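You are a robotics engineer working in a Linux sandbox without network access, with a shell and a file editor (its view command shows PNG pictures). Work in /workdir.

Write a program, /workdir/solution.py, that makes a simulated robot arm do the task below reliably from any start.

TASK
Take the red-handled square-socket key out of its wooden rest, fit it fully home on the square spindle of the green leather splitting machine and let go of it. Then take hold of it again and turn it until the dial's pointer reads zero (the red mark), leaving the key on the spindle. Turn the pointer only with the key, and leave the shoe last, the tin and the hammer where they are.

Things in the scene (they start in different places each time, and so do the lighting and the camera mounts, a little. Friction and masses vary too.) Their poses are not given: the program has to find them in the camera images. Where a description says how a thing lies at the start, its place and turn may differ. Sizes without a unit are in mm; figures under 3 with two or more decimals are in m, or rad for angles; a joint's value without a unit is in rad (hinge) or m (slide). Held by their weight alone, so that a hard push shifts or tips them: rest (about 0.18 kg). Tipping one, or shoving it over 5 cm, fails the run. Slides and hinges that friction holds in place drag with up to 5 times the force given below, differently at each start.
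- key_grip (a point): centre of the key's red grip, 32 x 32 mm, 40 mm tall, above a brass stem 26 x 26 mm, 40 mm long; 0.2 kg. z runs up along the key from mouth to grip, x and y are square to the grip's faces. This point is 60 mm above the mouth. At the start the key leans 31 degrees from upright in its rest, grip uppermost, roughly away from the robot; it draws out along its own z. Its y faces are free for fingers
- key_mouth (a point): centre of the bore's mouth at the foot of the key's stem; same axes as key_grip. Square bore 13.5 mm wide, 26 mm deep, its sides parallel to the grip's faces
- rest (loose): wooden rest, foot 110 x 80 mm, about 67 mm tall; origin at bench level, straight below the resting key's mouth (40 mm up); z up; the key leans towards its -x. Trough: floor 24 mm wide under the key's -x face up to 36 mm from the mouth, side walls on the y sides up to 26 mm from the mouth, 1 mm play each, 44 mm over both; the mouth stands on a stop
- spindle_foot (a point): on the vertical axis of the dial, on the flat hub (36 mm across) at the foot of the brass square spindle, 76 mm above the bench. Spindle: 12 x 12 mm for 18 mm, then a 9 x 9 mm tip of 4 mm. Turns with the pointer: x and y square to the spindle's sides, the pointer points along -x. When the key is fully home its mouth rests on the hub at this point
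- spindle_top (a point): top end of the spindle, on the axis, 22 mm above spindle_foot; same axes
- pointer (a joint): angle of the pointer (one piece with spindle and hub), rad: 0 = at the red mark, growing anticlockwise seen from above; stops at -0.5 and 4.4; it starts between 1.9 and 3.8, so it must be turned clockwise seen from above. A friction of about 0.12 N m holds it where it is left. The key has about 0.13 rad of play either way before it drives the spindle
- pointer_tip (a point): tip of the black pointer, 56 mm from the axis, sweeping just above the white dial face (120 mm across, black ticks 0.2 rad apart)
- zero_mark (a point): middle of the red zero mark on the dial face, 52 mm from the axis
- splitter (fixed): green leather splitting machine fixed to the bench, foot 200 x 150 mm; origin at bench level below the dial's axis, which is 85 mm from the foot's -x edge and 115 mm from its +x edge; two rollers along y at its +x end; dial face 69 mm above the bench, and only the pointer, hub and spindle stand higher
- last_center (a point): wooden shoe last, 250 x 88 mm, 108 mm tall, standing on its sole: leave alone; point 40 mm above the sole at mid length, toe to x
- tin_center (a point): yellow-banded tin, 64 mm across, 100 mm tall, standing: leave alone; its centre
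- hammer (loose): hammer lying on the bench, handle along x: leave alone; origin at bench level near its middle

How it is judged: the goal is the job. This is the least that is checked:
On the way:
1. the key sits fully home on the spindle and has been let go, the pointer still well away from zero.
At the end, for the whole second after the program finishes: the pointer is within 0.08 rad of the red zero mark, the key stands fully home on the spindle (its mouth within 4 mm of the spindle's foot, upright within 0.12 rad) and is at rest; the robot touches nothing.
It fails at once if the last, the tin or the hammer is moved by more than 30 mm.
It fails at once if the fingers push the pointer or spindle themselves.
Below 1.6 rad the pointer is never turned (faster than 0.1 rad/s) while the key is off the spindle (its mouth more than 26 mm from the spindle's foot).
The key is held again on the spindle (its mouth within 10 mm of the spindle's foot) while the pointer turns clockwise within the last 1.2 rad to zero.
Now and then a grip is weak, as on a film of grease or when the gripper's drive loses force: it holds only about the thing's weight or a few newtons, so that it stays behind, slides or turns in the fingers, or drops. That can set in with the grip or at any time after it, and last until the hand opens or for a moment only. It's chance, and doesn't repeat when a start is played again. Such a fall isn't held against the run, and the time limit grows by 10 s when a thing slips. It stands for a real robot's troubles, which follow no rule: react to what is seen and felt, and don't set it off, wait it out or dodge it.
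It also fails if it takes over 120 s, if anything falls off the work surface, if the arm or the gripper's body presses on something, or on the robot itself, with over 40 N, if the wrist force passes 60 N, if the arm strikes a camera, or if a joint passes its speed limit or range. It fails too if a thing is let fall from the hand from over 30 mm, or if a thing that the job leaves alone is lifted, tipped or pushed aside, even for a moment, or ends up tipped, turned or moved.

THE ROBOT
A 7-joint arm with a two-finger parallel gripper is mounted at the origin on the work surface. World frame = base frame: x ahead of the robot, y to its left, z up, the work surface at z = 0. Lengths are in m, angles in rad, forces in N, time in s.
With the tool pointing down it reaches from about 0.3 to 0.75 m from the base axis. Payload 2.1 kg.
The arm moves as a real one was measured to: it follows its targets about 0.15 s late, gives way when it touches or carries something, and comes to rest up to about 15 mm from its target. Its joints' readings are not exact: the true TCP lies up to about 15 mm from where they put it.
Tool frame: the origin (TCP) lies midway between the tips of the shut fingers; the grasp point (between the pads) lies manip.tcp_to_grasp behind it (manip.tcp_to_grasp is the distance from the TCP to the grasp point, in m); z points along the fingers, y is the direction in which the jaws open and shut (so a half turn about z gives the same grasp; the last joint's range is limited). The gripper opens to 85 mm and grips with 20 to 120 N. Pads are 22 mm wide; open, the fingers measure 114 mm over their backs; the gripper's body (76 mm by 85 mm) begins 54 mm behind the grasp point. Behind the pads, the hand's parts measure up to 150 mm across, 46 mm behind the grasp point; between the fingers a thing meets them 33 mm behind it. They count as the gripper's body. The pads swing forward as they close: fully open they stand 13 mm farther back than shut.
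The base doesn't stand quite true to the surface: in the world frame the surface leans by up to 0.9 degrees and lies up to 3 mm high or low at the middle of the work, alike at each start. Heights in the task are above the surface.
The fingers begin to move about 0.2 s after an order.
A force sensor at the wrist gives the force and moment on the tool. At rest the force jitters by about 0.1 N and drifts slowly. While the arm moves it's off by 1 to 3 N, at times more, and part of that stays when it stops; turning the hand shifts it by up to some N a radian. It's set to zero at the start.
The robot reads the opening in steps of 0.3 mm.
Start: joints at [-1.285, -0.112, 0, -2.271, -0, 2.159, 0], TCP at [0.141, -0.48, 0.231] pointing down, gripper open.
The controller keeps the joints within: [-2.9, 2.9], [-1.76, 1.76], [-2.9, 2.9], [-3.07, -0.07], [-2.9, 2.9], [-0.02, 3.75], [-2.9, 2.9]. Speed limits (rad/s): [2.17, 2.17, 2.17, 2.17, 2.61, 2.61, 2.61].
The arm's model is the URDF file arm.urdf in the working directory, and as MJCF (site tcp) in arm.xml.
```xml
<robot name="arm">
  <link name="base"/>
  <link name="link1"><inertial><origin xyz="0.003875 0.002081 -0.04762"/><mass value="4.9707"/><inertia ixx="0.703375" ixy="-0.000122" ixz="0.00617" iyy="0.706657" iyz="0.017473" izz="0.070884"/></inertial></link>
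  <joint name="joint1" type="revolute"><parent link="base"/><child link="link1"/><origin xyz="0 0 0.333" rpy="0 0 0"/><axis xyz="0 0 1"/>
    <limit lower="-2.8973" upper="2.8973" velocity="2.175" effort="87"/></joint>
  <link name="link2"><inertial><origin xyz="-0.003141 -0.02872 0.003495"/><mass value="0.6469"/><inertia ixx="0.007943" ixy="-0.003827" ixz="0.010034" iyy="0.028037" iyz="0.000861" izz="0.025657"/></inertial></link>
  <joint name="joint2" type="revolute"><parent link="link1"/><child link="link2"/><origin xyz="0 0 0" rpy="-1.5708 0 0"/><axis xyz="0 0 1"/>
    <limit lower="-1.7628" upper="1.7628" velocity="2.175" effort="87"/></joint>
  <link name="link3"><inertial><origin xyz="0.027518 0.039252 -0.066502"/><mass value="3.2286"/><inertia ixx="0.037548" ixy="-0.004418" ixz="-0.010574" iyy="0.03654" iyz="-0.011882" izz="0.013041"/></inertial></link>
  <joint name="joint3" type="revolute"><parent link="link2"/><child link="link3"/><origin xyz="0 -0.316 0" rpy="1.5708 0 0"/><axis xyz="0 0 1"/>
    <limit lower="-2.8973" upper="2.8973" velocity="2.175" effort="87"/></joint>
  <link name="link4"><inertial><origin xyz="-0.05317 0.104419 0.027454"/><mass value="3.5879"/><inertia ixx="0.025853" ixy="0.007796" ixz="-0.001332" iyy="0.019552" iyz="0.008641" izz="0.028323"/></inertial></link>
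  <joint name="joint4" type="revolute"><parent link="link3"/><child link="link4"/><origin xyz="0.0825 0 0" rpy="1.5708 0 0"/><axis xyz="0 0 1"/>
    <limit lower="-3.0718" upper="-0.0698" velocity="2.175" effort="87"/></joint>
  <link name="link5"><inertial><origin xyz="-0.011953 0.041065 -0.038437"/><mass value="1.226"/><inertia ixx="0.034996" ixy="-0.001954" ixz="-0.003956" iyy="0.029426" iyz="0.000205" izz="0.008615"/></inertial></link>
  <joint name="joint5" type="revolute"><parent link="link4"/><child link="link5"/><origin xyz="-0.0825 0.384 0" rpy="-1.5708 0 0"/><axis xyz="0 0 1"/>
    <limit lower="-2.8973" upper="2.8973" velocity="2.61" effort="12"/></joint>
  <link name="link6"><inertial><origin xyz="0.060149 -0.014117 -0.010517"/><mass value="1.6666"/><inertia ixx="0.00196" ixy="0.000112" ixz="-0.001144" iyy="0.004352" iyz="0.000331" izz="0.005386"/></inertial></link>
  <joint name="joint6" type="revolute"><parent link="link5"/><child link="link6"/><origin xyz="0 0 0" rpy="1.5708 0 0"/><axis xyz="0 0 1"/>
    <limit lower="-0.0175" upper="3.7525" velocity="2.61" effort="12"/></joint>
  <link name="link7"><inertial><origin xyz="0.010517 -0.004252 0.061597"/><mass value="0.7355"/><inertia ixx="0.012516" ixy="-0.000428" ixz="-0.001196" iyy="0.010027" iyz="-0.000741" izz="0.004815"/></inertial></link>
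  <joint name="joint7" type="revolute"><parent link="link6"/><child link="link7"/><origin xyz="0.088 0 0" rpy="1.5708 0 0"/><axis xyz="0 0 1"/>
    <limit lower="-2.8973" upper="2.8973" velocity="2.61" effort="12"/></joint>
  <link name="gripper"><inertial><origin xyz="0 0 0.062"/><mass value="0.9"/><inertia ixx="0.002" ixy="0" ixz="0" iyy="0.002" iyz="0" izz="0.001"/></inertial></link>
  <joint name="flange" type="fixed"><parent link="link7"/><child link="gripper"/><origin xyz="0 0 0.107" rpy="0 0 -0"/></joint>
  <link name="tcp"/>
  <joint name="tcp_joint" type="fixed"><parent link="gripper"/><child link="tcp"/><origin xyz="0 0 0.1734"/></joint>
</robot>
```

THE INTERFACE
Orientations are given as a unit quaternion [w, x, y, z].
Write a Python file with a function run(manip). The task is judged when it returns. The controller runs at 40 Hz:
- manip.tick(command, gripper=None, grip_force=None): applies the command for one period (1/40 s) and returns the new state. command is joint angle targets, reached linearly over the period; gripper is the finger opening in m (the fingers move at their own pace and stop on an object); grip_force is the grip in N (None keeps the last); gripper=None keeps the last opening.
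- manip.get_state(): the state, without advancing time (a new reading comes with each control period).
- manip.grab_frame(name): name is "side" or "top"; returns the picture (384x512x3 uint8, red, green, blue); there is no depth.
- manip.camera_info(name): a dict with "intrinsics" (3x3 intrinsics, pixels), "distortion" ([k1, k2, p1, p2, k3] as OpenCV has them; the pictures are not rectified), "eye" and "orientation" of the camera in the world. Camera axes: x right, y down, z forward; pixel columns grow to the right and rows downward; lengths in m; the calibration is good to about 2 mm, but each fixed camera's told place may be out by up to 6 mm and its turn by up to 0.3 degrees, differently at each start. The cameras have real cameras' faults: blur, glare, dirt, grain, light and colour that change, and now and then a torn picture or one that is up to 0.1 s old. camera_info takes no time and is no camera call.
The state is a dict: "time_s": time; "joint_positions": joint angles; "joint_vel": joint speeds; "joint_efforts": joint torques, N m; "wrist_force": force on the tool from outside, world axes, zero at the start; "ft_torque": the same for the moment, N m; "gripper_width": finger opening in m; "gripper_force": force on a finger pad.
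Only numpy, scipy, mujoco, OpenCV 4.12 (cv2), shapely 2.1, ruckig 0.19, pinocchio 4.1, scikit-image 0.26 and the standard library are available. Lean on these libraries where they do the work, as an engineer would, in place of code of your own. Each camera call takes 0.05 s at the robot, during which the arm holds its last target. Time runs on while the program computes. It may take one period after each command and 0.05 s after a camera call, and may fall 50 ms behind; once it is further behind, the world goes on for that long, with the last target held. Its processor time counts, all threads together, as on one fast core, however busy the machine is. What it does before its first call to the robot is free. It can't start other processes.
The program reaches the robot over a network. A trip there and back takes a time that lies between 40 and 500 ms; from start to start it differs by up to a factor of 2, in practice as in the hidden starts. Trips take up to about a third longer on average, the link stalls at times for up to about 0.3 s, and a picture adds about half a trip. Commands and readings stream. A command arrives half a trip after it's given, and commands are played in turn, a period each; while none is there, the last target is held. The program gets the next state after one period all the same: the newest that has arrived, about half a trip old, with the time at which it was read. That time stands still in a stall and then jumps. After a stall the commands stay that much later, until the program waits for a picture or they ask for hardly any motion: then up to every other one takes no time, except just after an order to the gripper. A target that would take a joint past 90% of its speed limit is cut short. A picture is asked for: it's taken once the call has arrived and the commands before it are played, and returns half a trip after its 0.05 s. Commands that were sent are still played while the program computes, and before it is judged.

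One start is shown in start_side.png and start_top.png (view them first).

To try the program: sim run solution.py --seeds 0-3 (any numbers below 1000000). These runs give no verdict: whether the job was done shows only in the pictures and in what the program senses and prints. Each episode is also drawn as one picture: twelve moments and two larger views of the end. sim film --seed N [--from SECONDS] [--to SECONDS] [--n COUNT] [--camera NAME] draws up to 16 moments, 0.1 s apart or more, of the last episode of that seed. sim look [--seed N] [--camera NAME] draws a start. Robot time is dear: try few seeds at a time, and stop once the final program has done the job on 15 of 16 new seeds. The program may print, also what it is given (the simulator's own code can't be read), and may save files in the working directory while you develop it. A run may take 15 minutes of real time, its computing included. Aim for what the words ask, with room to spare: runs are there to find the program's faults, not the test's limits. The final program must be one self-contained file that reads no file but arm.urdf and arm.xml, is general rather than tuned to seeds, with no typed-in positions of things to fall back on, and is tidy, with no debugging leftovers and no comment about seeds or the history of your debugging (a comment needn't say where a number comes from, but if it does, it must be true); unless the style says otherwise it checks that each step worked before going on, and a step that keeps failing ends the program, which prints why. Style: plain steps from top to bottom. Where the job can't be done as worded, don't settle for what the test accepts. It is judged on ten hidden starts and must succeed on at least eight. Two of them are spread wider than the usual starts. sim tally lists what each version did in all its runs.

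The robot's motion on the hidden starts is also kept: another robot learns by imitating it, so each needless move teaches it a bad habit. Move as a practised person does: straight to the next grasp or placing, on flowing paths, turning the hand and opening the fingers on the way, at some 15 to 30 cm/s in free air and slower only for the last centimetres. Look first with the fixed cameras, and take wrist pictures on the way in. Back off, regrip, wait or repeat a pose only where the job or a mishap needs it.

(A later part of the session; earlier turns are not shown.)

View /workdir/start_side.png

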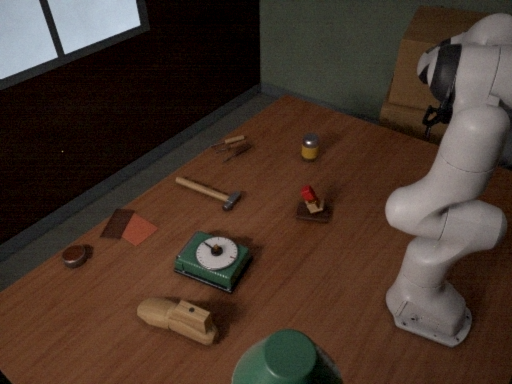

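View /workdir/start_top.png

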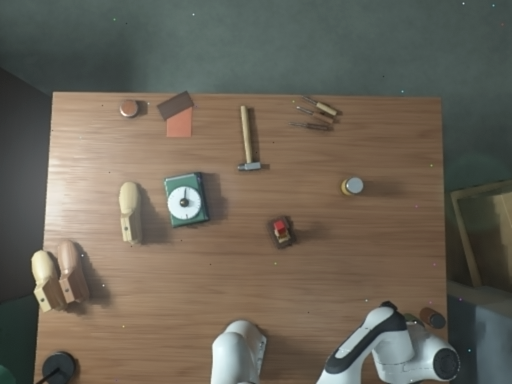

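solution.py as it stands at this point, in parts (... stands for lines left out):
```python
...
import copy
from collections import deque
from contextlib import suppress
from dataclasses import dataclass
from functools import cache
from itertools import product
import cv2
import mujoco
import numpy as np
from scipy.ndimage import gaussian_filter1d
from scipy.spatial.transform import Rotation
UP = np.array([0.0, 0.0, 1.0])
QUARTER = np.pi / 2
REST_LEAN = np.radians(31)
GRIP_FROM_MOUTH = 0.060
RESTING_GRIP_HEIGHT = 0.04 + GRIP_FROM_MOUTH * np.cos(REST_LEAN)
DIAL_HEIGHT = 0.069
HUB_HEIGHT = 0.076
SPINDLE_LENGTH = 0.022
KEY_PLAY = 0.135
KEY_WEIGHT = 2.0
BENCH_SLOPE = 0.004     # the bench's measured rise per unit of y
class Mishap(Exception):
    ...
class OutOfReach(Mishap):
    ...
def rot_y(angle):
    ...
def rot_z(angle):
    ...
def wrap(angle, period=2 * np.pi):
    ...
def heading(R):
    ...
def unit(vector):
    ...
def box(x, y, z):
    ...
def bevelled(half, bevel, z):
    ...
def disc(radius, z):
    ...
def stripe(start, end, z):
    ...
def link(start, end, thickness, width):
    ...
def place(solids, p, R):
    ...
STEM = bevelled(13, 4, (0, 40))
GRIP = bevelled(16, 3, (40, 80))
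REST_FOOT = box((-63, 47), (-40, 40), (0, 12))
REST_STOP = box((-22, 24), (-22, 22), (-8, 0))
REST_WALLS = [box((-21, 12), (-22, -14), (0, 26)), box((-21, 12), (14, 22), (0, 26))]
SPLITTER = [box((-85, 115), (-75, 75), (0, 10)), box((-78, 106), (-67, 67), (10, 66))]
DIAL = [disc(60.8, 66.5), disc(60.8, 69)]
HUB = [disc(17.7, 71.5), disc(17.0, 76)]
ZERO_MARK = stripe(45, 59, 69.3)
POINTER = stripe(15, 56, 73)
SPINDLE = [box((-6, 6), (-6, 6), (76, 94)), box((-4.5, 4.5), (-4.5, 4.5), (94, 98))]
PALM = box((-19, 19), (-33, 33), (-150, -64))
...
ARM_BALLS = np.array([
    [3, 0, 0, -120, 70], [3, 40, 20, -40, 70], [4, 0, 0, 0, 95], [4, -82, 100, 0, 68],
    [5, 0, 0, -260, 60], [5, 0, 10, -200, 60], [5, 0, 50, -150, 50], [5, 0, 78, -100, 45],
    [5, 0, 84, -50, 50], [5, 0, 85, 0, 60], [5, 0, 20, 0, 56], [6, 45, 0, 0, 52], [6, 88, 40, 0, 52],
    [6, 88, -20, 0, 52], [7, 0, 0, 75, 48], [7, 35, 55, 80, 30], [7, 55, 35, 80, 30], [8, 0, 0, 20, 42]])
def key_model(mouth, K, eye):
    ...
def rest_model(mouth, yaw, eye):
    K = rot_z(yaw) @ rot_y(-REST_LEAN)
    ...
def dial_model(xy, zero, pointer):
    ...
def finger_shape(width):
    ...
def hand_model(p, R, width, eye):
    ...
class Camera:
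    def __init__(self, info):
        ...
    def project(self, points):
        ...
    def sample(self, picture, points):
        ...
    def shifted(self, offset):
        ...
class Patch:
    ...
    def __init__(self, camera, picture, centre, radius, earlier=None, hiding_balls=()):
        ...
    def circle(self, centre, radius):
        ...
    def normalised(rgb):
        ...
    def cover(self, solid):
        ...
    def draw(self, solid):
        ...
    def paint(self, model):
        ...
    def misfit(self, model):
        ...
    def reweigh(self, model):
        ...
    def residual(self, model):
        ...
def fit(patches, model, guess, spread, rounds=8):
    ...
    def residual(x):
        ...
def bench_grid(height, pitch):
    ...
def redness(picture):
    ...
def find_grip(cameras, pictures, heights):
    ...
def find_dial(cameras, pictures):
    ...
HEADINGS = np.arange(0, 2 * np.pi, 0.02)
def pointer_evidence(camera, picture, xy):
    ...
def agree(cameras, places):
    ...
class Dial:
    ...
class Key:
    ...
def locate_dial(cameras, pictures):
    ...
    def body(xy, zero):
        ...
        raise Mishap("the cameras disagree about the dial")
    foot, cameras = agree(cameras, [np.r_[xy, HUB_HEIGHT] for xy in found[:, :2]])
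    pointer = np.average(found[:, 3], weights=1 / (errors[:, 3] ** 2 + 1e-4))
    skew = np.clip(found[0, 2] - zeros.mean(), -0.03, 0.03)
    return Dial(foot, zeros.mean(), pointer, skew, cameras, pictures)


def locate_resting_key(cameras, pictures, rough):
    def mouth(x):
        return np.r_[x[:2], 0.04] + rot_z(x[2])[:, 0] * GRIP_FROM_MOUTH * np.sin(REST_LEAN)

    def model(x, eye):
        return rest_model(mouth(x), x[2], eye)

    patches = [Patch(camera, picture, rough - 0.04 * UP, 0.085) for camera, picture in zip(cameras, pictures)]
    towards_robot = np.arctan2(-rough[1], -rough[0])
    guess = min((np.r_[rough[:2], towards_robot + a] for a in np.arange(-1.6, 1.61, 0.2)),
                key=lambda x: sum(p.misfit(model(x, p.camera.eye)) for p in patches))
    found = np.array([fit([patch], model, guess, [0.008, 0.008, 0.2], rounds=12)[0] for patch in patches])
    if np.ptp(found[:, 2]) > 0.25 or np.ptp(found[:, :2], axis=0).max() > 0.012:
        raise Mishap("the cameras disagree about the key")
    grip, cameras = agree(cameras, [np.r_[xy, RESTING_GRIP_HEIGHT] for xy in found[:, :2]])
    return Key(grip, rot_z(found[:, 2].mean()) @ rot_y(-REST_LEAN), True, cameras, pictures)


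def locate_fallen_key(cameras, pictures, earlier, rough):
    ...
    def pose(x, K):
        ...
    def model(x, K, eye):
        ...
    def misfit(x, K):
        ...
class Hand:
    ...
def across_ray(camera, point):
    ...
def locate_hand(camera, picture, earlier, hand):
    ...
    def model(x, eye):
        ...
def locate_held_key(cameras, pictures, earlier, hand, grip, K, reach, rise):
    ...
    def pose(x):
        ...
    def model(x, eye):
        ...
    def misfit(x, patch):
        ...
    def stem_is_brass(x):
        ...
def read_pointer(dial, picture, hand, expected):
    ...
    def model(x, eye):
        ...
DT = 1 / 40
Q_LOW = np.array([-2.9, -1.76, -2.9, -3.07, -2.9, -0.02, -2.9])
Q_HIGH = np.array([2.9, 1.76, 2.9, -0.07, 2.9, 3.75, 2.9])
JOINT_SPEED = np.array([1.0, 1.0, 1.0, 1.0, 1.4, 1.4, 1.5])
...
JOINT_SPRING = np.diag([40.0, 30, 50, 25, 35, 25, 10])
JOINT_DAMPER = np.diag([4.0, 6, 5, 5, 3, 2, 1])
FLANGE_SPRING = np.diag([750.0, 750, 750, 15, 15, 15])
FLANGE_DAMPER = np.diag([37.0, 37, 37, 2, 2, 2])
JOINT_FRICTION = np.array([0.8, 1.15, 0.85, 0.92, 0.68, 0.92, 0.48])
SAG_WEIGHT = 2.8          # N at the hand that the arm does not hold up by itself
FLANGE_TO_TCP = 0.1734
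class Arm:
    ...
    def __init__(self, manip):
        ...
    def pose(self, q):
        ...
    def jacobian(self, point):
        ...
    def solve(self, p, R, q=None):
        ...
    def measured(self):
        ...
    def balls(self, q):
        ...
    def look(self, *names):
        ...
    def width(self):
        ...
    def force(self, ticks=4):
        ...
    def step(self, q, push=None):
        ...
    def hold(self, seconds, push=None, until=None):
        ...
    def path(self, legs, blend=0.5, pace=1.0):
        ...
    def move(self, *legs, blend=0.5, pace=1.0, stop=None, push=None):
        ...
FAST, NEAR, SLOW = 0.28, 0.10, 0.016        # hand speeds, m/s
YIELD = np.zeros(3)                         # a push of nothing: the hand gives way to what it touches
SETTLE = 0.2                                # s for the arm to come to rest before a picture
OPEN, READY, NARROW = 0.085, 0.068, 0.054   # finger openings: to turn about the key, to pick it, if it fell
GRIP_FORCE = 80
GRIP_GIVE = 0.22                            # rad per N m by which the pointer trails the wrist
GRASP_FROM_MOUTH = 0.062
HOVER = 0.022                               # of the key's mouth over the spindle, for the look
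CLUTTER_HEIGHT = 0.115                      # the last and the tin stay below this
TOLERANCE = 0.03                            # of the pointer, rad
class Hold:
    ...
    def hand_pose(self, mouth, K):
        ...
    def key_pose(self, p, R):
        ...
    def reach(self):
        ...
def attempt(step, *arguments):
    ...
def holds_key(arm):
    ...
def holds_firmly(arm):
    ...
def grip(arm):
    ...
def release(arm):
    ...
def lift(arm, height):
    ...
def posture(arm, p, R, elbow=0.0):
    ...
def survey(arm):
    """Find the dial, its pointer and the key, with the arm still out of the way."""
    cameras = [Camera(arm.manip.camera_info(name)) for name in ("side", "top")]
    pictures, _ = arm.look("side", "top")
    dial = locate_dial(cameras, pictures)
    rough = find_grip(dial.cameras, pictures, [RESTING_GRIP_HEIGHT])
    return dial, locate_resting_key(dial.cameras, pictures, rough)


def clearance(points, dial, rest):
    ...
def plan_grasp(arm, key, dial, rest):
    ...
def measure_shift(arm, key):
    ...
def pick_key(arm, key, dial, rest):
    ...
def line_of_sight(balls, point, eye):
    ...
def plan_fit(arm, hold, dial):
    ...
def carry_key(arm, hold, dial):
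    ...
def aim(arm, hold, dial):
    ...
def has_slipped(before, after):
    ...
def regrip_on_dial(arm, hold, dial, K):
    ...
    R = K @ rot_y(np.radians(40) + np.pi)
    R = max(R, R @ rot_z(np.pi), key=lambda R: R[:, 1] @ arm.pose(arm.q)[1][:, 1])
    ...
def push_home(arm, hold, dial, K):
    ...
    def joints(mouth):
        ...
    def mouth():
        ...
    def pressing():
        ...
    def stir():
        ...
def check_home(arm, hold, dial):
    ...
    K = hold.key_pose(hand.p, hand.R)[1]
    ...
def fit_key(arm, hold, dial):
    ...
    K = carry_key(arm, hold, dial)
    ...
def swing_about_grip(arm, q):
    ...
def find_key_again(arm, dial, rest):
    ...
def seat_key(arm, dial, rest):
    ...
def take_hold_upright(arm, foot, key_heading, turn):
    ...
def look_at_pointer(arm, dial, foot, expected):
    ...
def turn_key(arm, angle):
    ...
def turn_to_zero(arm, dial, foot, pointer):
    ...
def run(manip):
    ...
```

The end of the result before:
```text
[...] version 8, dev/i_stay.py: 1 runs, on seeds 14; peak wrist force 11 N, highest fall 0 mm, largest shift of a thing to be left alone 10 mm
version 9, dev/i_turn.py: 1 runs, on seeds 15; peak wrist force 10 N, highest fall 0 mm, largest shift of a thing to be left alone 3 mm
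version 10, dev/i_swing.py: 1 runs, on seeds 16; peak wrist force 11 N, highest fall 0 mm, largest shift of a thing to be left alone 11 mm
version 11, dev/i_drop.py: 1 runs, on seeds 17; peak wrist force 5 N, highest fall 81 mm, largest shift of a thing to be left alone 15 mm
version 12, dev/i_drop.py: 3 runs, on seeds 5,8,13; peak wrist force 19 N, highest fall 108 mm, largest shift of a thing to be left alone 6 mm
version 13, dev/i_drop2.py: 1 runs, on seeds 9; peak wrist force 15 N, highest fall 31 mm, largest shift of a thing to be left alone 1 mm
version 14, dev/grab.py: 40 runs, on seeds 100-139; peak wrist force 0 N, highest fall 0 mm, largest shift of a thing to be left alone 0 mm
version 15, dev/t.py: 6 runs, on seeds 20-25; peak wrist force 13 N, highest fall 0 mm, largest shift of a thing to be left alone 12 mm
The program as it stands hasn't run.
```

```bash
cd /workdir && awk 'length>120{print FILENAME": "FNR}' solution.py; ls -t pics | head -20; ls -t dev/data | head -8; sim --help; sim tally --help; cat dev/wrap.txt; grep -n 'DEBUG(' dev/*.txt | cut -c1-220
```

```text
solution.py: 517
film_86_25.png
film_86_24.png
film_86_23.png
film_86_22.png
film_86_21.png
film_86_20.png
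film_40_9.png
film_39_13.png
film_39_8.png
film_39_5.png
part_0_16.png
film_36_17.png
film_35_16.png
film_34_15.png
film_33_14.png
film_32_13.png
film_32_12.png
film_32_11.png
film_32_10.png
film_32_8.png
r1019408369.pkl
r1022160939.pkl
r968209102.pkl
r968423714.pkl
r968539070.pkl
r968530449.pkl
h1799220427455848735.pkl
h1799220424654910923.pkl
usage: sim [-h] {run,look,film,tally} ...

positional arguments:
  {run,look,film,tally}

options:
  -h, --help            show this help message and exit
usage: sim tally [-h] [program]

positional arguments:
  program

options:
  -h, --help  show this help message and exit


import pickle, time, traceback, sys
_LOG=dict(L=[],PI=[],SH=[],msg=[]); _M=[None]
def DEBUG(n,*a,show=()):
    f=lambda x:x if isinstance(x,str) else np.round(np.array(x,float),4).tolist()
    print('%.1f'%_M[0].get_state()['time_s'],n,*[f(x) for x in a]); _LOG['SH']+=[(s.pixels,s.rgb,s.paint(m)) for s,m in show]
class _Proxy:
    def __init__(s,m): s.m=m; s.tcp_to_grasp=m.tcp_to_grasp; s.camera_info=m.camera_info; s.get_state=m.get_state; s.over=None
    def tick(s,q,**k):
        f=sys._getframe(1); ref=f.f_locals['q']
        while f.f_code.co_name in('step','move','hold'): f=f.f_back
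        k=_inject(s,f.f_code.co_name,k); st=s.m.tick(q,**k); _LOG['L'].append((f.f_code.co_name,q.copy(),st,np.array(ref))); return st
    def grab_frame(s,c):
        im=s.m.grab_frame(c); _LOG['PI'].append((sys._getframe(2).f_code.co_name,c,im,s.m.get_state())); return im
def _inject(s,tag,k): return k
_run=run
def _rec(name):
    f=globals()[name]
    def g(*a):
        _LOG.setdefault('calls',[]).append((name,_plain(a))); return f(*a)
    globals()[name]=g
def _plain(a):
    if isinstance(a,(Camera,Hand,Dial,Key)): return {'_c':type(a).__name__,**{k:_plain(v) for k,v in vars(a).items()}}
    if isinstance(a,(list,tuple)): return [_plain(v) for v in a]
    if isinstance(a,np.ndarray): return np.uint8(a) if a.ndim==3 else a.copy()
    return a
for _n in [n for n in list(globals()) if n.startswith('locate_') or n=='read_pointer']: _rec(_n)
def run(m):
    _M[0]=m; P=_Proxy(m); _LOG['info']={c:m.camera_info(c) for c in('side','top')}; name='r%d'%(time.time_ns()//1000%10**10); print(name)
    try: _run(P)
    except Exception: traceback.print_exc(file=sys.stdout)
    print('end %.1f'%m.get_state()['time_s']); pickle.dump(_LOG,open('dev/data/%s.pkl'%name,'wb'))

def AUDIT(arm,dial):
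    R0=arm.pose(arm.q)[1]; q=arm.q.copy(); q[1]-=.3; q2=q.copy(); q2[0]-=.8; arm.move((q,.4),(q2,.5)); pics,hand=arm.look('side','top'); o=[]
    for cam,im in zip(dial.cameras,pics):
        A=dial.zero+np.arange(-.5,.501,.004); P=np.r_[dial.foot[:2],.073]+np.stack([np.cos(A),np.sin(A),0*A],-1)[:,None]*np.arange(.03,.05,.001)[:,None]; uv=cam.project(P).astype('f4')
        v=cv2.remap(im,uv[...,0],uv[...,1],cv2.INTER_CUBIC).sum(-1).mean(1); o.append(A[(gaussian_filter1d(v,25)-gaussian_filter1d(v,8)).argmax()]-dial.zero)
    DEBUG('AUDIT',o)
dev/task.txt:197:    DEBUG('plan', *min(options, key=lambda option: option[0])[3:])
dev/task.txt:266:                DEBUG('in', tick * DT, mouth() - top)
dev/task.txt:287:    DEBUG('touch', mouth() - top, arm.force(2) - free)
dev/task.txt:305:    DEBUG('truth', hold.key_pose(hand.p, hand.R)[0] - dial.foot + hold.shift, hold.shift, hold.reach(), miss, K[:, 2], arm.force())
dev/task.txt:354:    DEBUG('rough', rough)
dev/task.txt:425:        DEBUG('turn', stroke, left)
dev/vis.txt:337:    DEBUG('dial', zeros, found, errors)
dev/vis.txt:359:    DEBUG('rest', found - guess, [p.misfit(model(x, p.camera.eye)) for p, x in zip(patches, found)])
dev/vis.txt:386:    DEBUG('fallen', *pose(x, K), misfit(x, K), show=[(p, model(x, K, p.camera.eye)) for p in patches])
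dev/vis.txt:418:    DEBUG('hand', x, patch.misfit(model(x, camera.eye)), patch.misfit([]), show=[(patch, model(x, camera.eye))])
dev/vis.txt:466:    DEBUG('slip?', slip - x, misfit(slip, side) / misfit(x, side), stem_is_brass(x))
dev/vis.txt:479:    DEBUG('held', x, [misfit(x, p) for p in patches], side.misfit([]), [p.size for p in patches], show=[(p, model(x, p.camera.eye)) for p in patches])
dev/vis.txt:502:    DEBUG('pointer', x[0] - dial.zero, x[1:], 'exp', expected - dial.zero, guess[0] - dial.zero, error[0], evidence[best], patch.misfit(model(x, camera.eye)), show=[(patch, model(x, camera.eye))])
dev/wrap.txt:5:def DEBUG(n,*a,show=()):
dev/wrap.txt:40:    DEBUG('AUDIT',o)
```

View /workdir/pics/film_86_23.png

```bash
cd /workdir && sim film --help; cat > dev/a16.py <<'E'
import pickle,glob,os,numpy as np,cv2
fs=sorted(glob.glob('dev/data/r*.pkl'),key=os.path.getmtime)[-6:]
rows=[]
for f in fs:
    L=pickle.load(open(f,'rb')); tops=[p for p in L['PI'] if p[1]=='top']
    print(f,[(p[0],p[1],round(p[3]['time_s'],1)) for p in L['PI']])
    a,b=tops[0][2],tops[-1][2]
    g=lambda im:(lambda x:x/x.mean()*110)(cv2.cvtColor(im,cv2.COLOR_RGB2GRAY).astype('f4'))
    rows.append(np.clip(np.dstack([g(a),g(b),g(b)]),0,255).astype('u1'))
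    F=[(t,s['time_s'],s['wrist_force']) for t,q,s,r in L['L']]
    for tag in ('pick_key','grip','carry_key'):
        ff=np.array([np.linalg.norm(x[2]) for x in F if x[0]==tag]); print('  ',tag,ff.max().round(1))
cv2.imwrite('/tmp/d.png',np.vstack([np.hstack(rows[:3]),np.hstack(rows[3:])])[...,::-1])
E
python dev/a16.py
```

View /tmp/d.png

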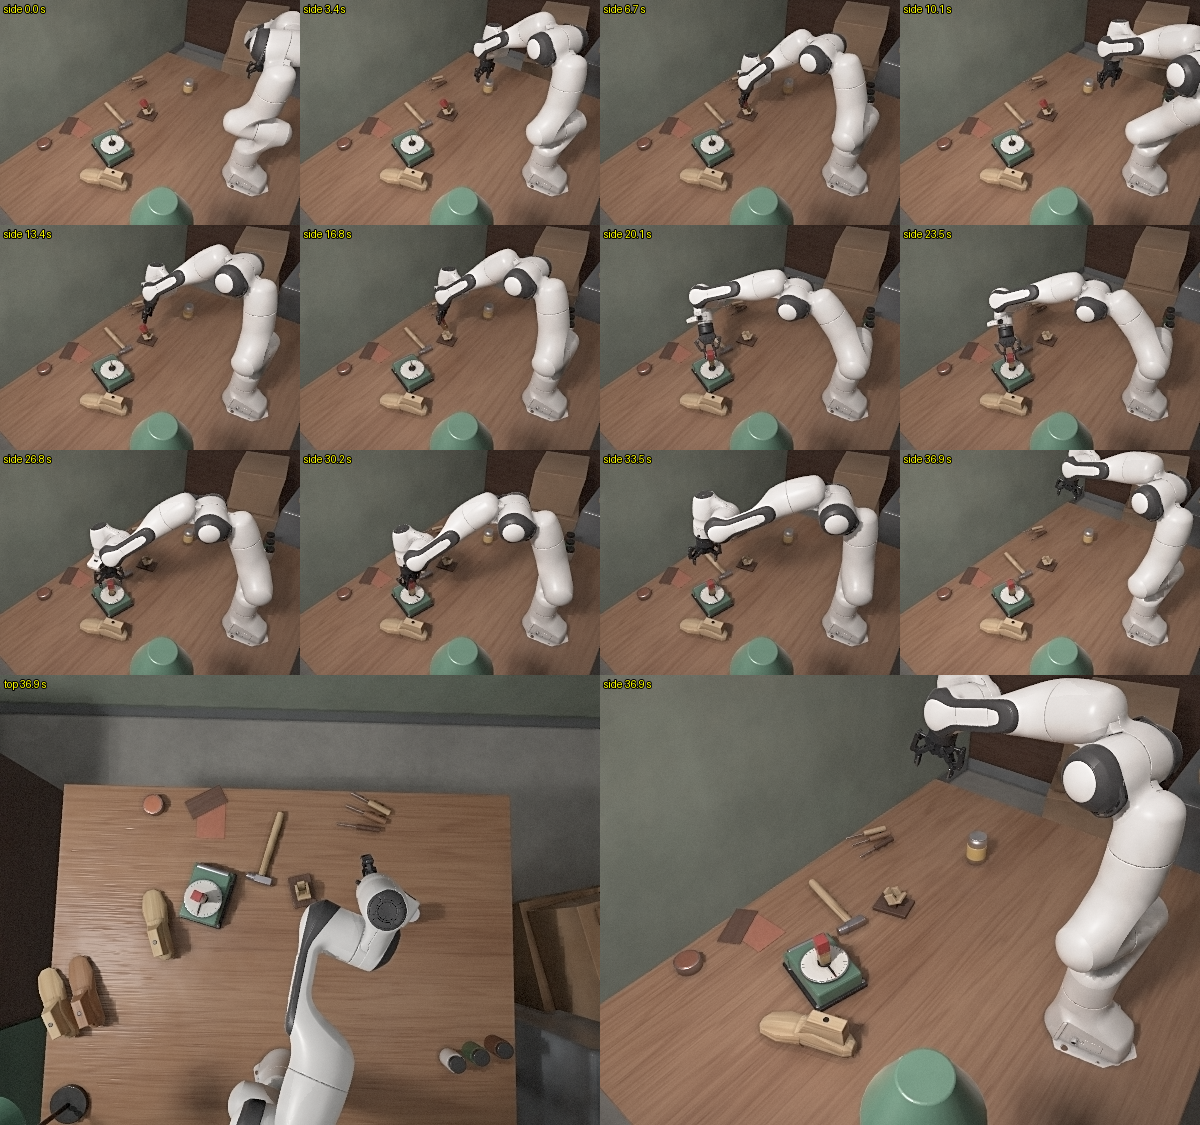

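```text
usage: sim film [-h] [--seed SEED] [--from START] [--to STOP] [--n N]
                [--camera CAMERA]

options:
  -h, --help       show this help message and exit
  --seed SEED
  --from START
  --to STOP
  --n N
  --camera CAMERA
dev/data/r968530449.pkl [('survey', 'side', 0.3), ('survey', 'top', 0.8), ('measure_shift', 'side', 6.0), ('aim', 'side', 11.2), ('aim', 'top', 11.7), ('check_home', 'side', 15.6), ('look_at_pointer', 'side', 22.1), ('look_at_pointer', 'side', 24.1), ('AUDIT', 'side', 26.5), ('AUDIT', 'top', 27.0)]
   pick_key 3.5
   grip 6.9
   carry_key 5.2
dev/data/r968539070.pkl [('survey', 'side', 0.3), ('survey', 'top', 0.8), ('measure_shift', 'side', 4.7), ('aim', 'side', 10.1), ('aim', 'top', 10.6), ('check_home', 'side', 16.7), ('look_at_pointer', 'side', 22.7), ('look_at_pointer', 'side', 24.7), ('AUDIT', 'side', 27.1), ('AUDIT', 'top', 27.6)]
   pick_key 4.6
   grip 8.2
   carry_key 5.4
dev/data/r968423714.pkl [('survey', 'side', 0.3), ('survey', 'top', 0.7), ('measure_shift', 'side', 5.5), ('aim', 'side', 10.5), ('aim', 'top', 10.9), ('check_home', 'side', 16.0), ('look_at_pointer', 'side', 21.8), ('look_at_pointer', 'side', 23.2), ('look_at_pointer', 'side', 25.2), ('AUDIT', 'side', 27.5), ('AUDIT', 'top', 27.9)]
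   pick_key 4.5
   grip 10.9
   carry_key 6.0
dev/data/r968209102.pkl [('survey', 'side', 0.2), ('survey', 'top', 0.5), ('measure_shift', 'side', 4.9), ('find_key_again', 'side', 10.6), ('find_key_again', 'top', 10.9), ('measure_shift', 'side', 14.0), ('aim', 'side', 18.9), ('aim', 'top', 19.2), ('check_home', 'side', 25.0), ('look_at_pointer', 'side', 30.9), ('look_at_pointer', 'side', 32.7), ('AUDIT', 'side', 35.1), ('AUDIT', 'top', 35.4)]
   pick_key 5.0
   grip 4.3
   carry_key 5.1
dev/data/r1022160939.pkl [('survey', 'side', 0.3), ('survey', 'top', 0.8), ('measure_shift', 'side', 4.2), ('aim', 'side', 9.8), ('aim', 'top', 10.3), ('check_home', 'side', 16.0), ('look_at_pointer', 'side', 23.2), ('look_at_pointer', 'side', 24.5), ('look_at_pointer', 'side', 26.5), ('AUDIT', 'side', 29.0), ('AUDIT', 'top', 29.4)]
   pick_key 3.9
   grip 14.0
   carry_key 5.2
dev/data/r1019408369.pkl [('survey', 'side', 0.3), ('survey', 'top', 0.9), ('measure_shift', 'side', 5.9), ('aim', 'side', 11.5), ('aim', 'top', 12.0), ('check_home', 'side', 17.8), ('look_at_pointer', 'side', 27.3), ('look_at_pointer', 'side', 28.7), ('look_at_pointer', 'side', 30.7), ('AUDIT', 'side', 33.0), ('AUDIT', 'top', 33.4)]
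   pick_key 3.7
   grip 4.7
   carry_key 4.9
```

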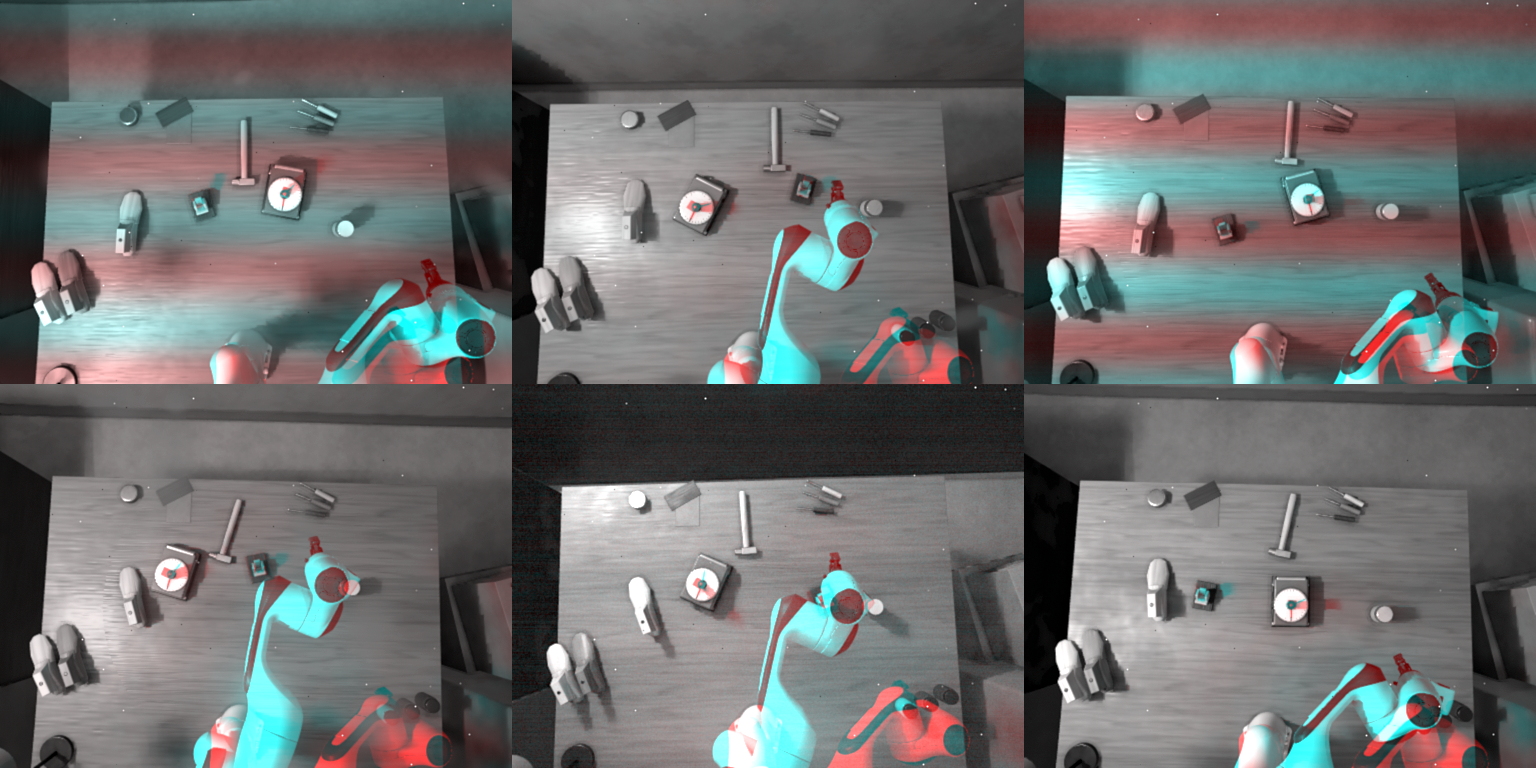

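```bash
cd /workdir && cat > dev/a17.py <<'E'
import pickle,glob,os,sys,numpy as np,cv2
sys.path.insert(0,'.'); import solution as S
import matplotlib; matplotlib.use('Agg'); import matplotlib.pyplot as plt
fs=sorted(glob.glob('dev/data/r*.pkl'),key=os.path.getmtime)[-int(sys.argv[1]):]
cols=[]
for f in fs:
    L=pickle.load(open(f,'rb')); col=[]
    rough=[a for n,a in L['calls'] if n=='locate_resting_key'][0][2]
    for c in('side','top'):
        P=[p for p in L['PI'] if p[1]==c]; u,v=S.Camera(L['info'][c]).project(rough*[1,1,0.2]).astype(int)
        for im in (P[0][2],P[-1][2]):
            x=cv2.resize(im[v-32:v+32,u-32:u+32],None,fx=4,fy=4,interpolation=cv2.INTER_CUBIC); x=np.clip(x*(110/x.mean()),0,255).astype('u1')
            x[::32]=255; x[:,::32]=255; col.append(x)
    cols.append(np.vstack(col))
cv2.imwrite('/tmp/d.png',np.hstack(cols)[...,::-1])
E
sed -i '/matplotlib/d' dev/a17.py; python dev/a17.py 6
```

View /tmp/d.png

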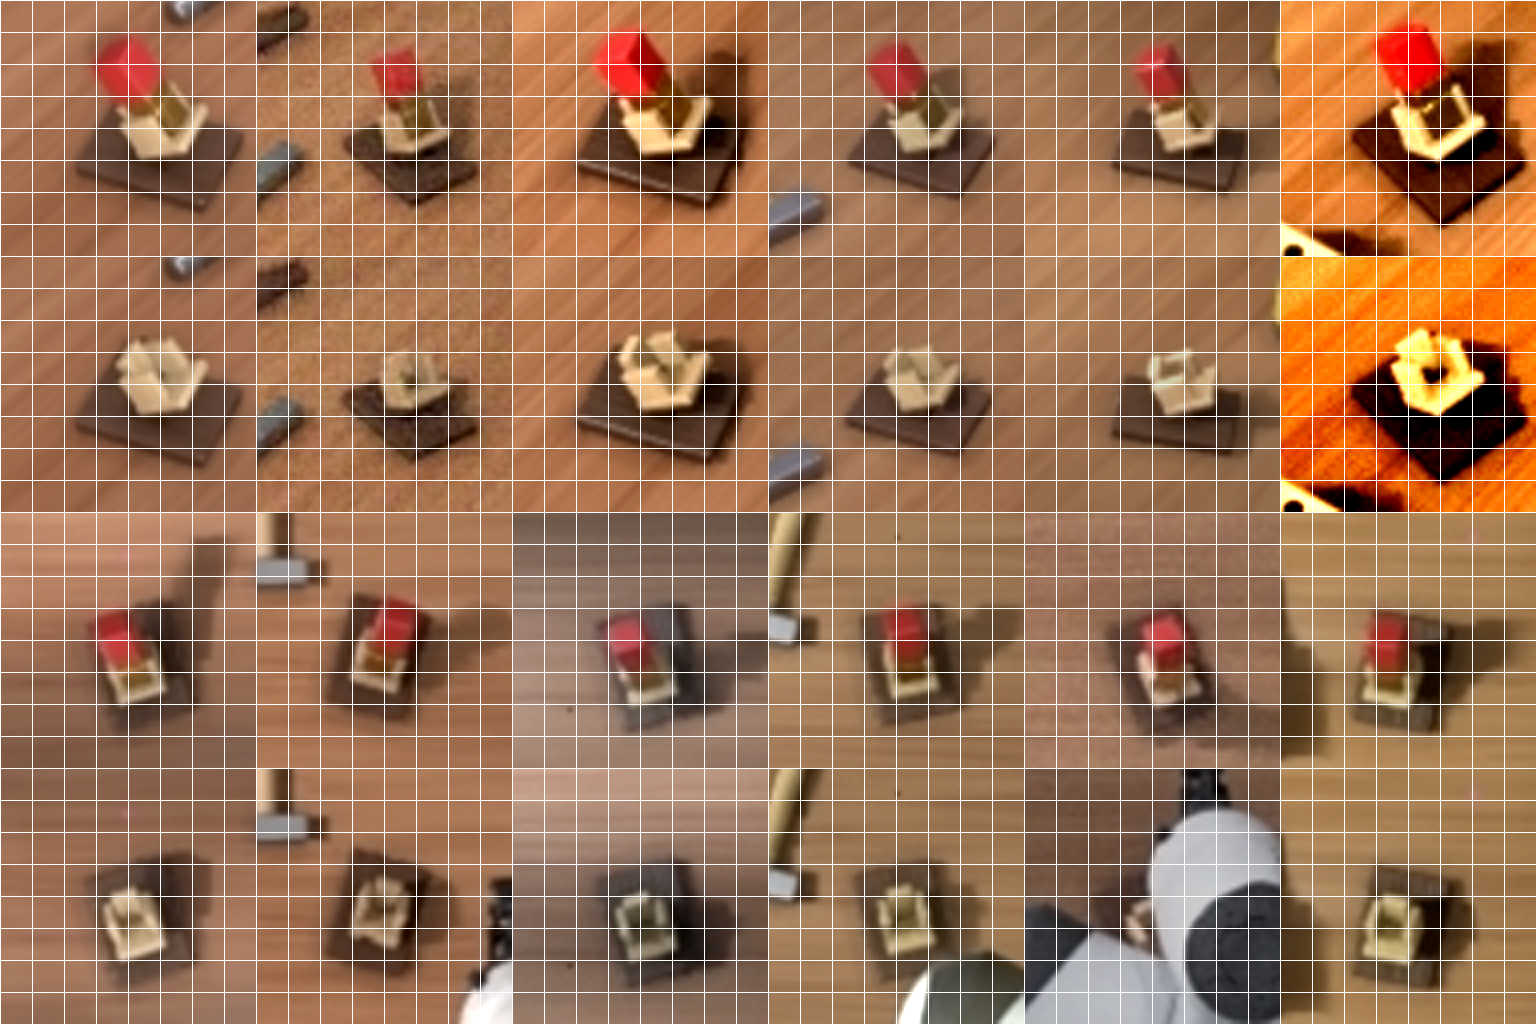

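```bash
cd /workdir && cat > dev/a18.py <<'E'
import pickle,glob,os,sys,numpy as np,cv2
sys.path.insert(0,'.'); import solution as S
np.set_printoptions(precision=1,suppress=True,linewidth=160)
class M: 
    tcp_to_grasp=0.0188
    def get_state(s): return dict(joint_positions=np.zeros(7),wrist_force=np.zeros(3))
arm=S.Arm(M())
fs=sorted(glob.glob('dev/data/r*.pkl'),key=os.path.getmtime)[-6:]
for f in [fs[i] for i in map(int,sys.argv[1:])]:
    L=pickle.load(open(f,'rb'))['L']; i0=[i for i,x in enumerate(L) if x[0]=='grip'][0]
    p0,R=arm.pose(L[i0][3]); F0=np.array(L[i0-25][2]['wrist_force']); print(f)
    yaw=np.arctan2(R[1,1],R[0,1]); B=S.rot_z(yaw-np.pi/2)
    for t,q,s,r in L[i0-6:i0+70:3]:
        p,Rm=arm.pose(s['joint_positions'])
        print('%-10s %.2f'%(t,s['time_s']),'ref',1000*(arm.pose(r)[0]-p0)@B,'meas',1000*(p-p0)@B,'rot',100*S.Rotation.from_matrix(Rm@R.T).as_rotvec()@B,'F',(s['wrist_force']-F0)@B,'w %.1f %.0f'%(1000*s['gripper_width'],s['gripper_force']))
E
python dev/a18.py 4 3 0
```

```text
dev/data/r1022160939.pkl
pick_key   5.08 ref [0.1 0.  1. ] meas [ 4.1  0.  28.4] rot [ 0.1  0.1 -0.1] F [-0.   0.6 -0.4] w 68.1 0
pick_key   5.15 ref [0.  0.  0.1] meas [ 3.2  0.2 23.2] rot [ 0.   0.  -0.3] F [0.8 1.1 0.4] w 68.1 0
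grip       5.23 ref [0. 0. 0.] meas [ 2.3  0.4 16.9] rot [ 0.   0.  -0.3] F [-0.1 -0.5  0.2] w 68.1 0
grip       5.32 ref [0. 0. 0.] meas [ 1.4  0.3 10.5] rot [ 0.   0.  -0.3] F [-0.2  0.4 -0.3] w 68.1 0
grip       5.38 ref [0. 0. 0.] meas [0.7 0.2 5.6] rot [ 0.   0.  -0.2] F [-1.1  0.2 -0.7] w 68.1 0
grip       5.43 ref [0. 0. 0.] meas [0.3 0.2 2.8] rot [ 0.   0.  -0.2] F [-0.7  0.7 -1.8] w 68.1 0
grip       5.51 ref [0. 0. 0.] meas [-0.1  0.1  0.4] rot [ 0.  -0.  -0.2] F [-0.   0.3 -1. ] w 68.1 0
grip       5.58 ref [0. 0. 0.] meas [-0.2  0.2  0.2] rot [ 0.   0.  -0.2] F [ 0.3 -0.1 -0.3] w 68.1 0
grip       5.67 ref [0. 0. 0.] meas [-0.5  0.4  0.5] rot [ 0.1  0.1 -0.2] F [-0.2  0.3 -0.2] w 68.1 0
grip       5.71 ref [0. 0. 0.] meas [-0.4  0.5  0.5] rot [ 0.1  0.1 -0.2] F [-0.   0.3 -0.2] w 68.1 0
grip       5.83 ref [0. 0. 0.] meas [-0.6  0.7  0.6] rot [ 0.1  0.1 -0.2] F [0.7 1.1 0.6] w 56.1 1
grip       5.91 ref [0. 0. 0.] meas [-1.1  1.7  1.3] rot [ 0.4  0.3 -0.3] F [0.  1.  0.6] w 45.0 1
grip       5.97 ref [0. 0. 0.] meas [-1.4  2.1  1.7] rot [ 0.5  0.3 -0.3] F [-0.3  1.3  1. ] w 34.8 1
carry_key  6.07 ref [-0.  0.  0.] meas [-1.7  2.4  2.1] rot [ 0.6  0.4 -0.2] F [ 0.4 -0.2  1.4] w 31.8 77
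carry_key  6.12 ref [-0.1  0.   0.3] meas [-1.8  2.4  2.1] rot [ 0.6  0.4 -0.2] F [ 0.3 -0.   1.9] w 31.8 77
carry_key  6.20 ref [-0.6  0.   1.6] meas [-1.7  2.4  2.1] rot [ 0.6  0.4 -0.3] F [0.1 0.  1.7] w 31.8 77
carry_key  6.27 ref [-1.9  0.1  4.7] meas [-1.8  2.4  2.1] rot [ 0.6  0.4 -0.2] F [0.2 0.1 1.8] w 31.8 77
carry_key  6.35 ref [-3.9  0.2  9.8] meas [-1.7  2.4  2.1] rot [ 0.6  0.4 -0.2] F [0.1 0.1 1.8] w 31.8 77
carry_key  6.40 ref [-6.3  0.2 16.4] meas [-1.8  2.4  2.1] rot [ 0.6  0.4 -0.2] F [ 0.2 -0.   1.8] w 31.8 77
carry_key  6.52 ref [-8.8  0.2 23.5] meas [-1.8  2.4  2.1] rot [ 0.6  0.4 -0.2] F [0.4 0.4 1.4] w 31.8 77
carry_key  6.58 ref [-11.    0.2  31.6] meas [-1.7  2.1  2.3] rot [ 0.5  0.4 -0.2] F [-0.   1.1 -2.9] w 31.8 77
carry_key  6.66 ref [-12.8   0.3  41.4] meas [-1.8  0.7  3.5] rot [-0.   0.2 -0.1] F [ 0.7  0.9 -4. ] w 31.8 77
carry_key  6.73 ref [-13.9   0.4  53.6] meas [-3.2 -0.2  7.3] rot [-0.3  0.  -0. ] F [ 0.7  0.8 -3.2] w 31.8 77
carry_key  6.82 ref [-14.8  -0.2  67.1] meas [-6.1 -0.5 14.4] rot [-0.5  0.  -0. ] F [ 0.4  0.7 -3.2] w 31.8 77
carry_key  6.88 ref [-17.3  -3.1  79.3] meas [-8.6 -0.7 21.3] rot [-0.5  0.  -0. ] F [ 0.2 -0.1 -3. ] w 31.8 77
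carry_key  6.92 ref [-23.4 -10.3  88.1] meas [-10.   -0.8  25.8] rot [-0.5  0.  -0. ] F [ 0.5  0.4 -2.6] w 31.8 77
dev/data/r968209102.pkl
pick_key   5.79 ref [0.1 0.  0.6] meas [ 2.6  0.6 17.6] rot [ 0.1  0.2 -0.1] F [ 1.1  0.1 -0.8] w 68.1 0
pick_key   5.88 ref [0. 0. 0.] meas [ 1.5  0.4 11.2] rot [ 0.1  0.2 -0.1] F [ 0.8  0.9 -0.1] w 68.1 0
grip       5.94 ref [0. 0. 0.] meas [0.7 0.3 6.2] rot [ 0.1  0.2 -0.1] F [ 2.  -0.  -0.7] w 68.1 0
grip       6.02 ref [0. 0. 0.] meas [0.1 0.1 1.9] rot [ 0.1  0.2 -0.1] F [ 0.7 -0.5 -1.2] w 68.1 0
grip       6.10 ref [0. 0. 0.] meas [-0.1  0.1  0.3] rot [ 0.1  0.1 -0.1] F [ 0.6  0.2 -1. ] w 68.1 0
grip       6.17 ref [0. 0. 0.] meas [-0.4  0.2  0.6] rot [ 0.1  0.2 -0.1] F [ 0.5  0.5 -0.4] w 68.1 0
grip       6.25 ref [0. 0. 0.] meas [-0.7  0.3  0.8] rot [ 0.1  0.3 -0.1] F [ 0.4  0.3 -0.5] w 68.1 0
grip       6.33 ref [0. 0. 0.] meas [-0.7  0.3  0.8] rot [ 0.1  0.3 -0.1] F [ 0.3  0.2 -0.8] w 68.1 0
grip       6.40 ref [0. 0. 0.] meas [-0.7  0.3  0.8] rot [ 0.1  0.3 -0.1] F [ 0.3  0.2 -0.8] w 59.7 0
grip       6.47 ref [0. 0. 0.] meas [-0.7  0.3  0.8] rot [ 0.1  0.3 -0.1] F [ 0.4  0.2 -0.7] w 50.0 0
grip       6.53 ref [0. 0. 0.] meas [-0.7  0.3  0.8] rot [ 0.1  0.3 -0.1] F [ 0.2  0.3 -0.8] w 39.9 0
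carry_key  6.62 ref [0. 0. 0.] meas [-1.2  0.8  1.3] rot [ 0.2  0.4 -0.1] F [ 0.7  0.7 -0.7] w 31.2 79
carry_key  6.69 ref [-0.   0.   0.1] meas [-1.2  0.8  1.2] rot [ 0.1  0.4 -0.1] F [1.1 0.5 0.2] w 31.2 79
carry_key  6.77 ref [-0.4  0.   1. ] meas [-1.2  0.7  1.2] rot [ 0.1  0.4 -0.1] F [1.1 0.5 0.2] w 31.2 79
carry_key  6.84 ref [-1.4  0.   3.4] meas [-1.2  0.8  1.3] rot [ 0.1  0.4 -0.1] F [ 0.5  0.6 -0.2] w 31.2 80
carry_key  6.92 ref [-3.1  0.   7.9] meas [-1.2  0.8  1.2] rot [ 0.1  0.4 -0.1] F [ 0.4  0.7 -1.8] w 31.8 17
carry_key  7.00 ref [-5.5  0.  14. ] meas [-1.4  0.8  1.3] rot [ 0.2  0.4 -0.1] F [ 0.8  0.6 -2.1] w 31.8 16
carry_key  7.06 ref [-8.   0.1 21. ] meas [-1.5  0.8  1.7] rot [ 0.1  0.3 -0. ] F [ 0.8  0.6 -2.7] w 31.8 16
carry_key  7.06 ref [-10.3   0.1  28.7] meas [-1.5  0.8  1.7] rot [ 0.1  0.3 -0. ] F [ 0.8  0.6 -2.7] w 31.8 16
carry_key  7.06 ref [-12.2   0.1  37.9] meas [-1.5  0.8  1.7] rot [ 0.1  0.3 -0. ] F [ 0.8  0.6 -2.7] w 31.8 16
carry_key  7.27 ref [-13.5   0.1  49.3] meas [-6.1  1.  14. ] rot [-0.1  0.2  0.1] F [ 0.5  0.4 -2.3] w 31.8 12
carry_key  7.38 ref [-14.2  -0.2  62.5] meas [-8.8  0.9 23.5] rot [-0.1  0.2  0.1] F [-0.2  0.9 -0.7] w 31.8 12
carry_key  7.42 ref [-15.   -2.5  75. ] meas [-8.7  0.7 25.4] rot [-0.2  0.1  0.1] F [-0.3  0.5 -1.8] w 31.8 15
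carry_key  7.52 ref [-16.8  -8.6  84.4] meas [-8.4  0.5 26. ] rot [-0.2 -0.   0.1] F [ 0.6  1.  -2.6] w 31.8 16
carry_key  7.60 ref [-20.  -19.6  89.7] meas [-9.4  0.6 28.2] rot [-0.2 -0.2  0.1] F [ 0.2  1.  -3.7] w 31.5 16
carry_key  7.67 ref [-24.2 -34.6  92.3] meas [-11.7   0.5  35. ] rot [-0.2 -0.2  0.1] F [ 0.1  0.7 -3.3] w 31.2 16
dev/data/r968530449.pkl
pick_key   6.98 ref [ 0.1 -0.   0.9] meas [ 2.9  0.5 25. ] rot [-0.1  0.2  0.1] F [-1.1  0.4 -0.3] w 68.1 0
pick_key   7.05 ref [ 0. -0.  0.] meas [ 2.2  0.3 19.7] rot [-0.1  0.2  0.1] F [-0.1  0.5 -0.8] w 68.1 0
grip       7.13 ref [0. 0. 0.] meas [ 1.2  0.2 13.2] rot [-0.1  0.2  0.1] F [-0.1  0.1  0.8] w 68.1 0
grip       7.21 ref [0. 0. 0.] meas [0.4 0.2 7.5] rot [-0.1  0.2  0.1] F [ 0.2  0.2 -0.5] w 68.1 0
grip       7.25 ref [0. 0. 0.] meas [-0.1  0.3  4.7] rot [-0.1  0.2  0.1] F [-0.1  0.2 -0.7] w 68.1 0
grip       7.25 ref [0. 0. 0.] meas [-0.1  0.3  4.7] rot [-0.1  0.2  0.1] F [-0.1  0.2 -0.7] w 68.1 0
grip       7.41 ref [0. 0. 0.] meas [-0.8  0.3  0.2] rot [-0.1  0.2  0.1] F [-0.1  0.2 -0.6] w 68.1 0
grip       7.50 ref [0. 0. 0.] meas [-1.2  0.3  0.6] rot [-0.1  0.3  0.1] F [-0.2  0.1 -0.1] w 68.1 0
grip       7.55 ref [0. 0. 0.] meas [-1.2  0.3  0.6] rot [-0.1  0.3  0.1] F [ 0.3 -0.  -0.3] w 68.1 0
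grip       7.66 ref [0. 0. 0.] meas [-1.2  0.3  0.6] rot [-0.1  0.3  0.1] F [ 0.1  0.1 -0.4] w 61.0 0
grip       7.73 ref [0. 0. 0.] meas [-1.2  0.3  0.5] rot [-0.1  0.2  0.1] F [ 0.1 -0.  -0.3] w 50.0 0
grip       7.79 ref [0. 0. 0.] meas [-1.2  0.3  0.5] rot [-0.1  0.2  0.1] F [ 0.1 -0.  -0.4] w 41.1 0
grip       7.88 ref [0. 0. 0.] meas [-1.4  0.3  0.7] rot [-0.2  0.3  0.1] F [0.7 0.5 0.7] w 31.2 79
carry_key  7.95 ref [-0. -0.  0.] meas [-1.6  0.3  0.8] rot [-0.2  0.3  0.1] F [ 0.5 -0.2  1.1] w 31.2 79
carry_key  8.01 ref [-0.2 -0.   0.5] meas [-1.6  0.4  0.8] rot [-0.2  0.3  0.1] F [ 0.6 -0.2  1.2] w 31.2 79
carry_key  8.09 ref [-1.  -0.   2.4] meas [-1.6  0.3  0.8] rot [-0.2  0.3  0.1] F [ 0.7 -0.3  1.1] w 31.2 79
carry_key  8.18 ref [-2.5 -0.   6.2] meas [-1.6  0.3  0.8] rot [-0.2  0.3  0.1] F [ 0.5 -0.2  1.1] w 31.2 79
carry_key  8.25 ref [-4.7 -0.  11.8] meas [-1.6  0.3  0.8] rot [-0.2  0.3  0.1] F [ 0.9 -0.3  0.8] w 31.2 79
carry_key  8.32 ref [-7.1 -0.  18.6] meas [-1.6  0.3  0.8] rot [-0.2  0.3  0.1] F [ 1.  -0.2  0.3] w 31.2 79
carry_key  8.41 ref [-9.6 -0.  26. ] meas [-1.7  0.3  1. ] rot [-0.1  0.3  0.1] F [ 0.3 -0.1 -2.6] w 31.2 79
carry_key  8.49 ref [-11.7  -0.   34.5] meas [-1.9  0.4  2.5] rot [-0.1  0.   0.1] F [ 0.7  0.2 -3.8] w 31.2 79
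carry_key  8.56 ref [-13.2  -0.   45.2] meas [-3.   0.4  5.7] rot [-0.  -0.1  0.1] F [ 1.   0.1 -4. ] w 31.2 79
carry_key  8.62 ref [-14.    0.2  58. ] meas [-4.8  0.4 10.5] rot [-0.  -0.2  0.1] F [ 0.2 -1.  -3. ] w 31.2 79
carry_key  8.68 ref [-13.9   2.1  71.2] meas [-6.4  0.4 15. ] rot [-0.  -0.2  0.1] F [-0.9 -1.9 -3. ] w 31.2 79
carry_key  8.78 ref [-12.7   8.2  82.1] meas [-9.7  0.3 25.1] rot [ 0.  -0.2  0.1] F [-0.1 -0.3 -3.2] w 31.2 79
carry_key  8.84 ref [-10.4  20.1  89.1] meas [-11.6   0.3  32.7] rot [ 0.  -0.2  0.1] F [ 0.   1.1 -2.5] w 31.2 79
```

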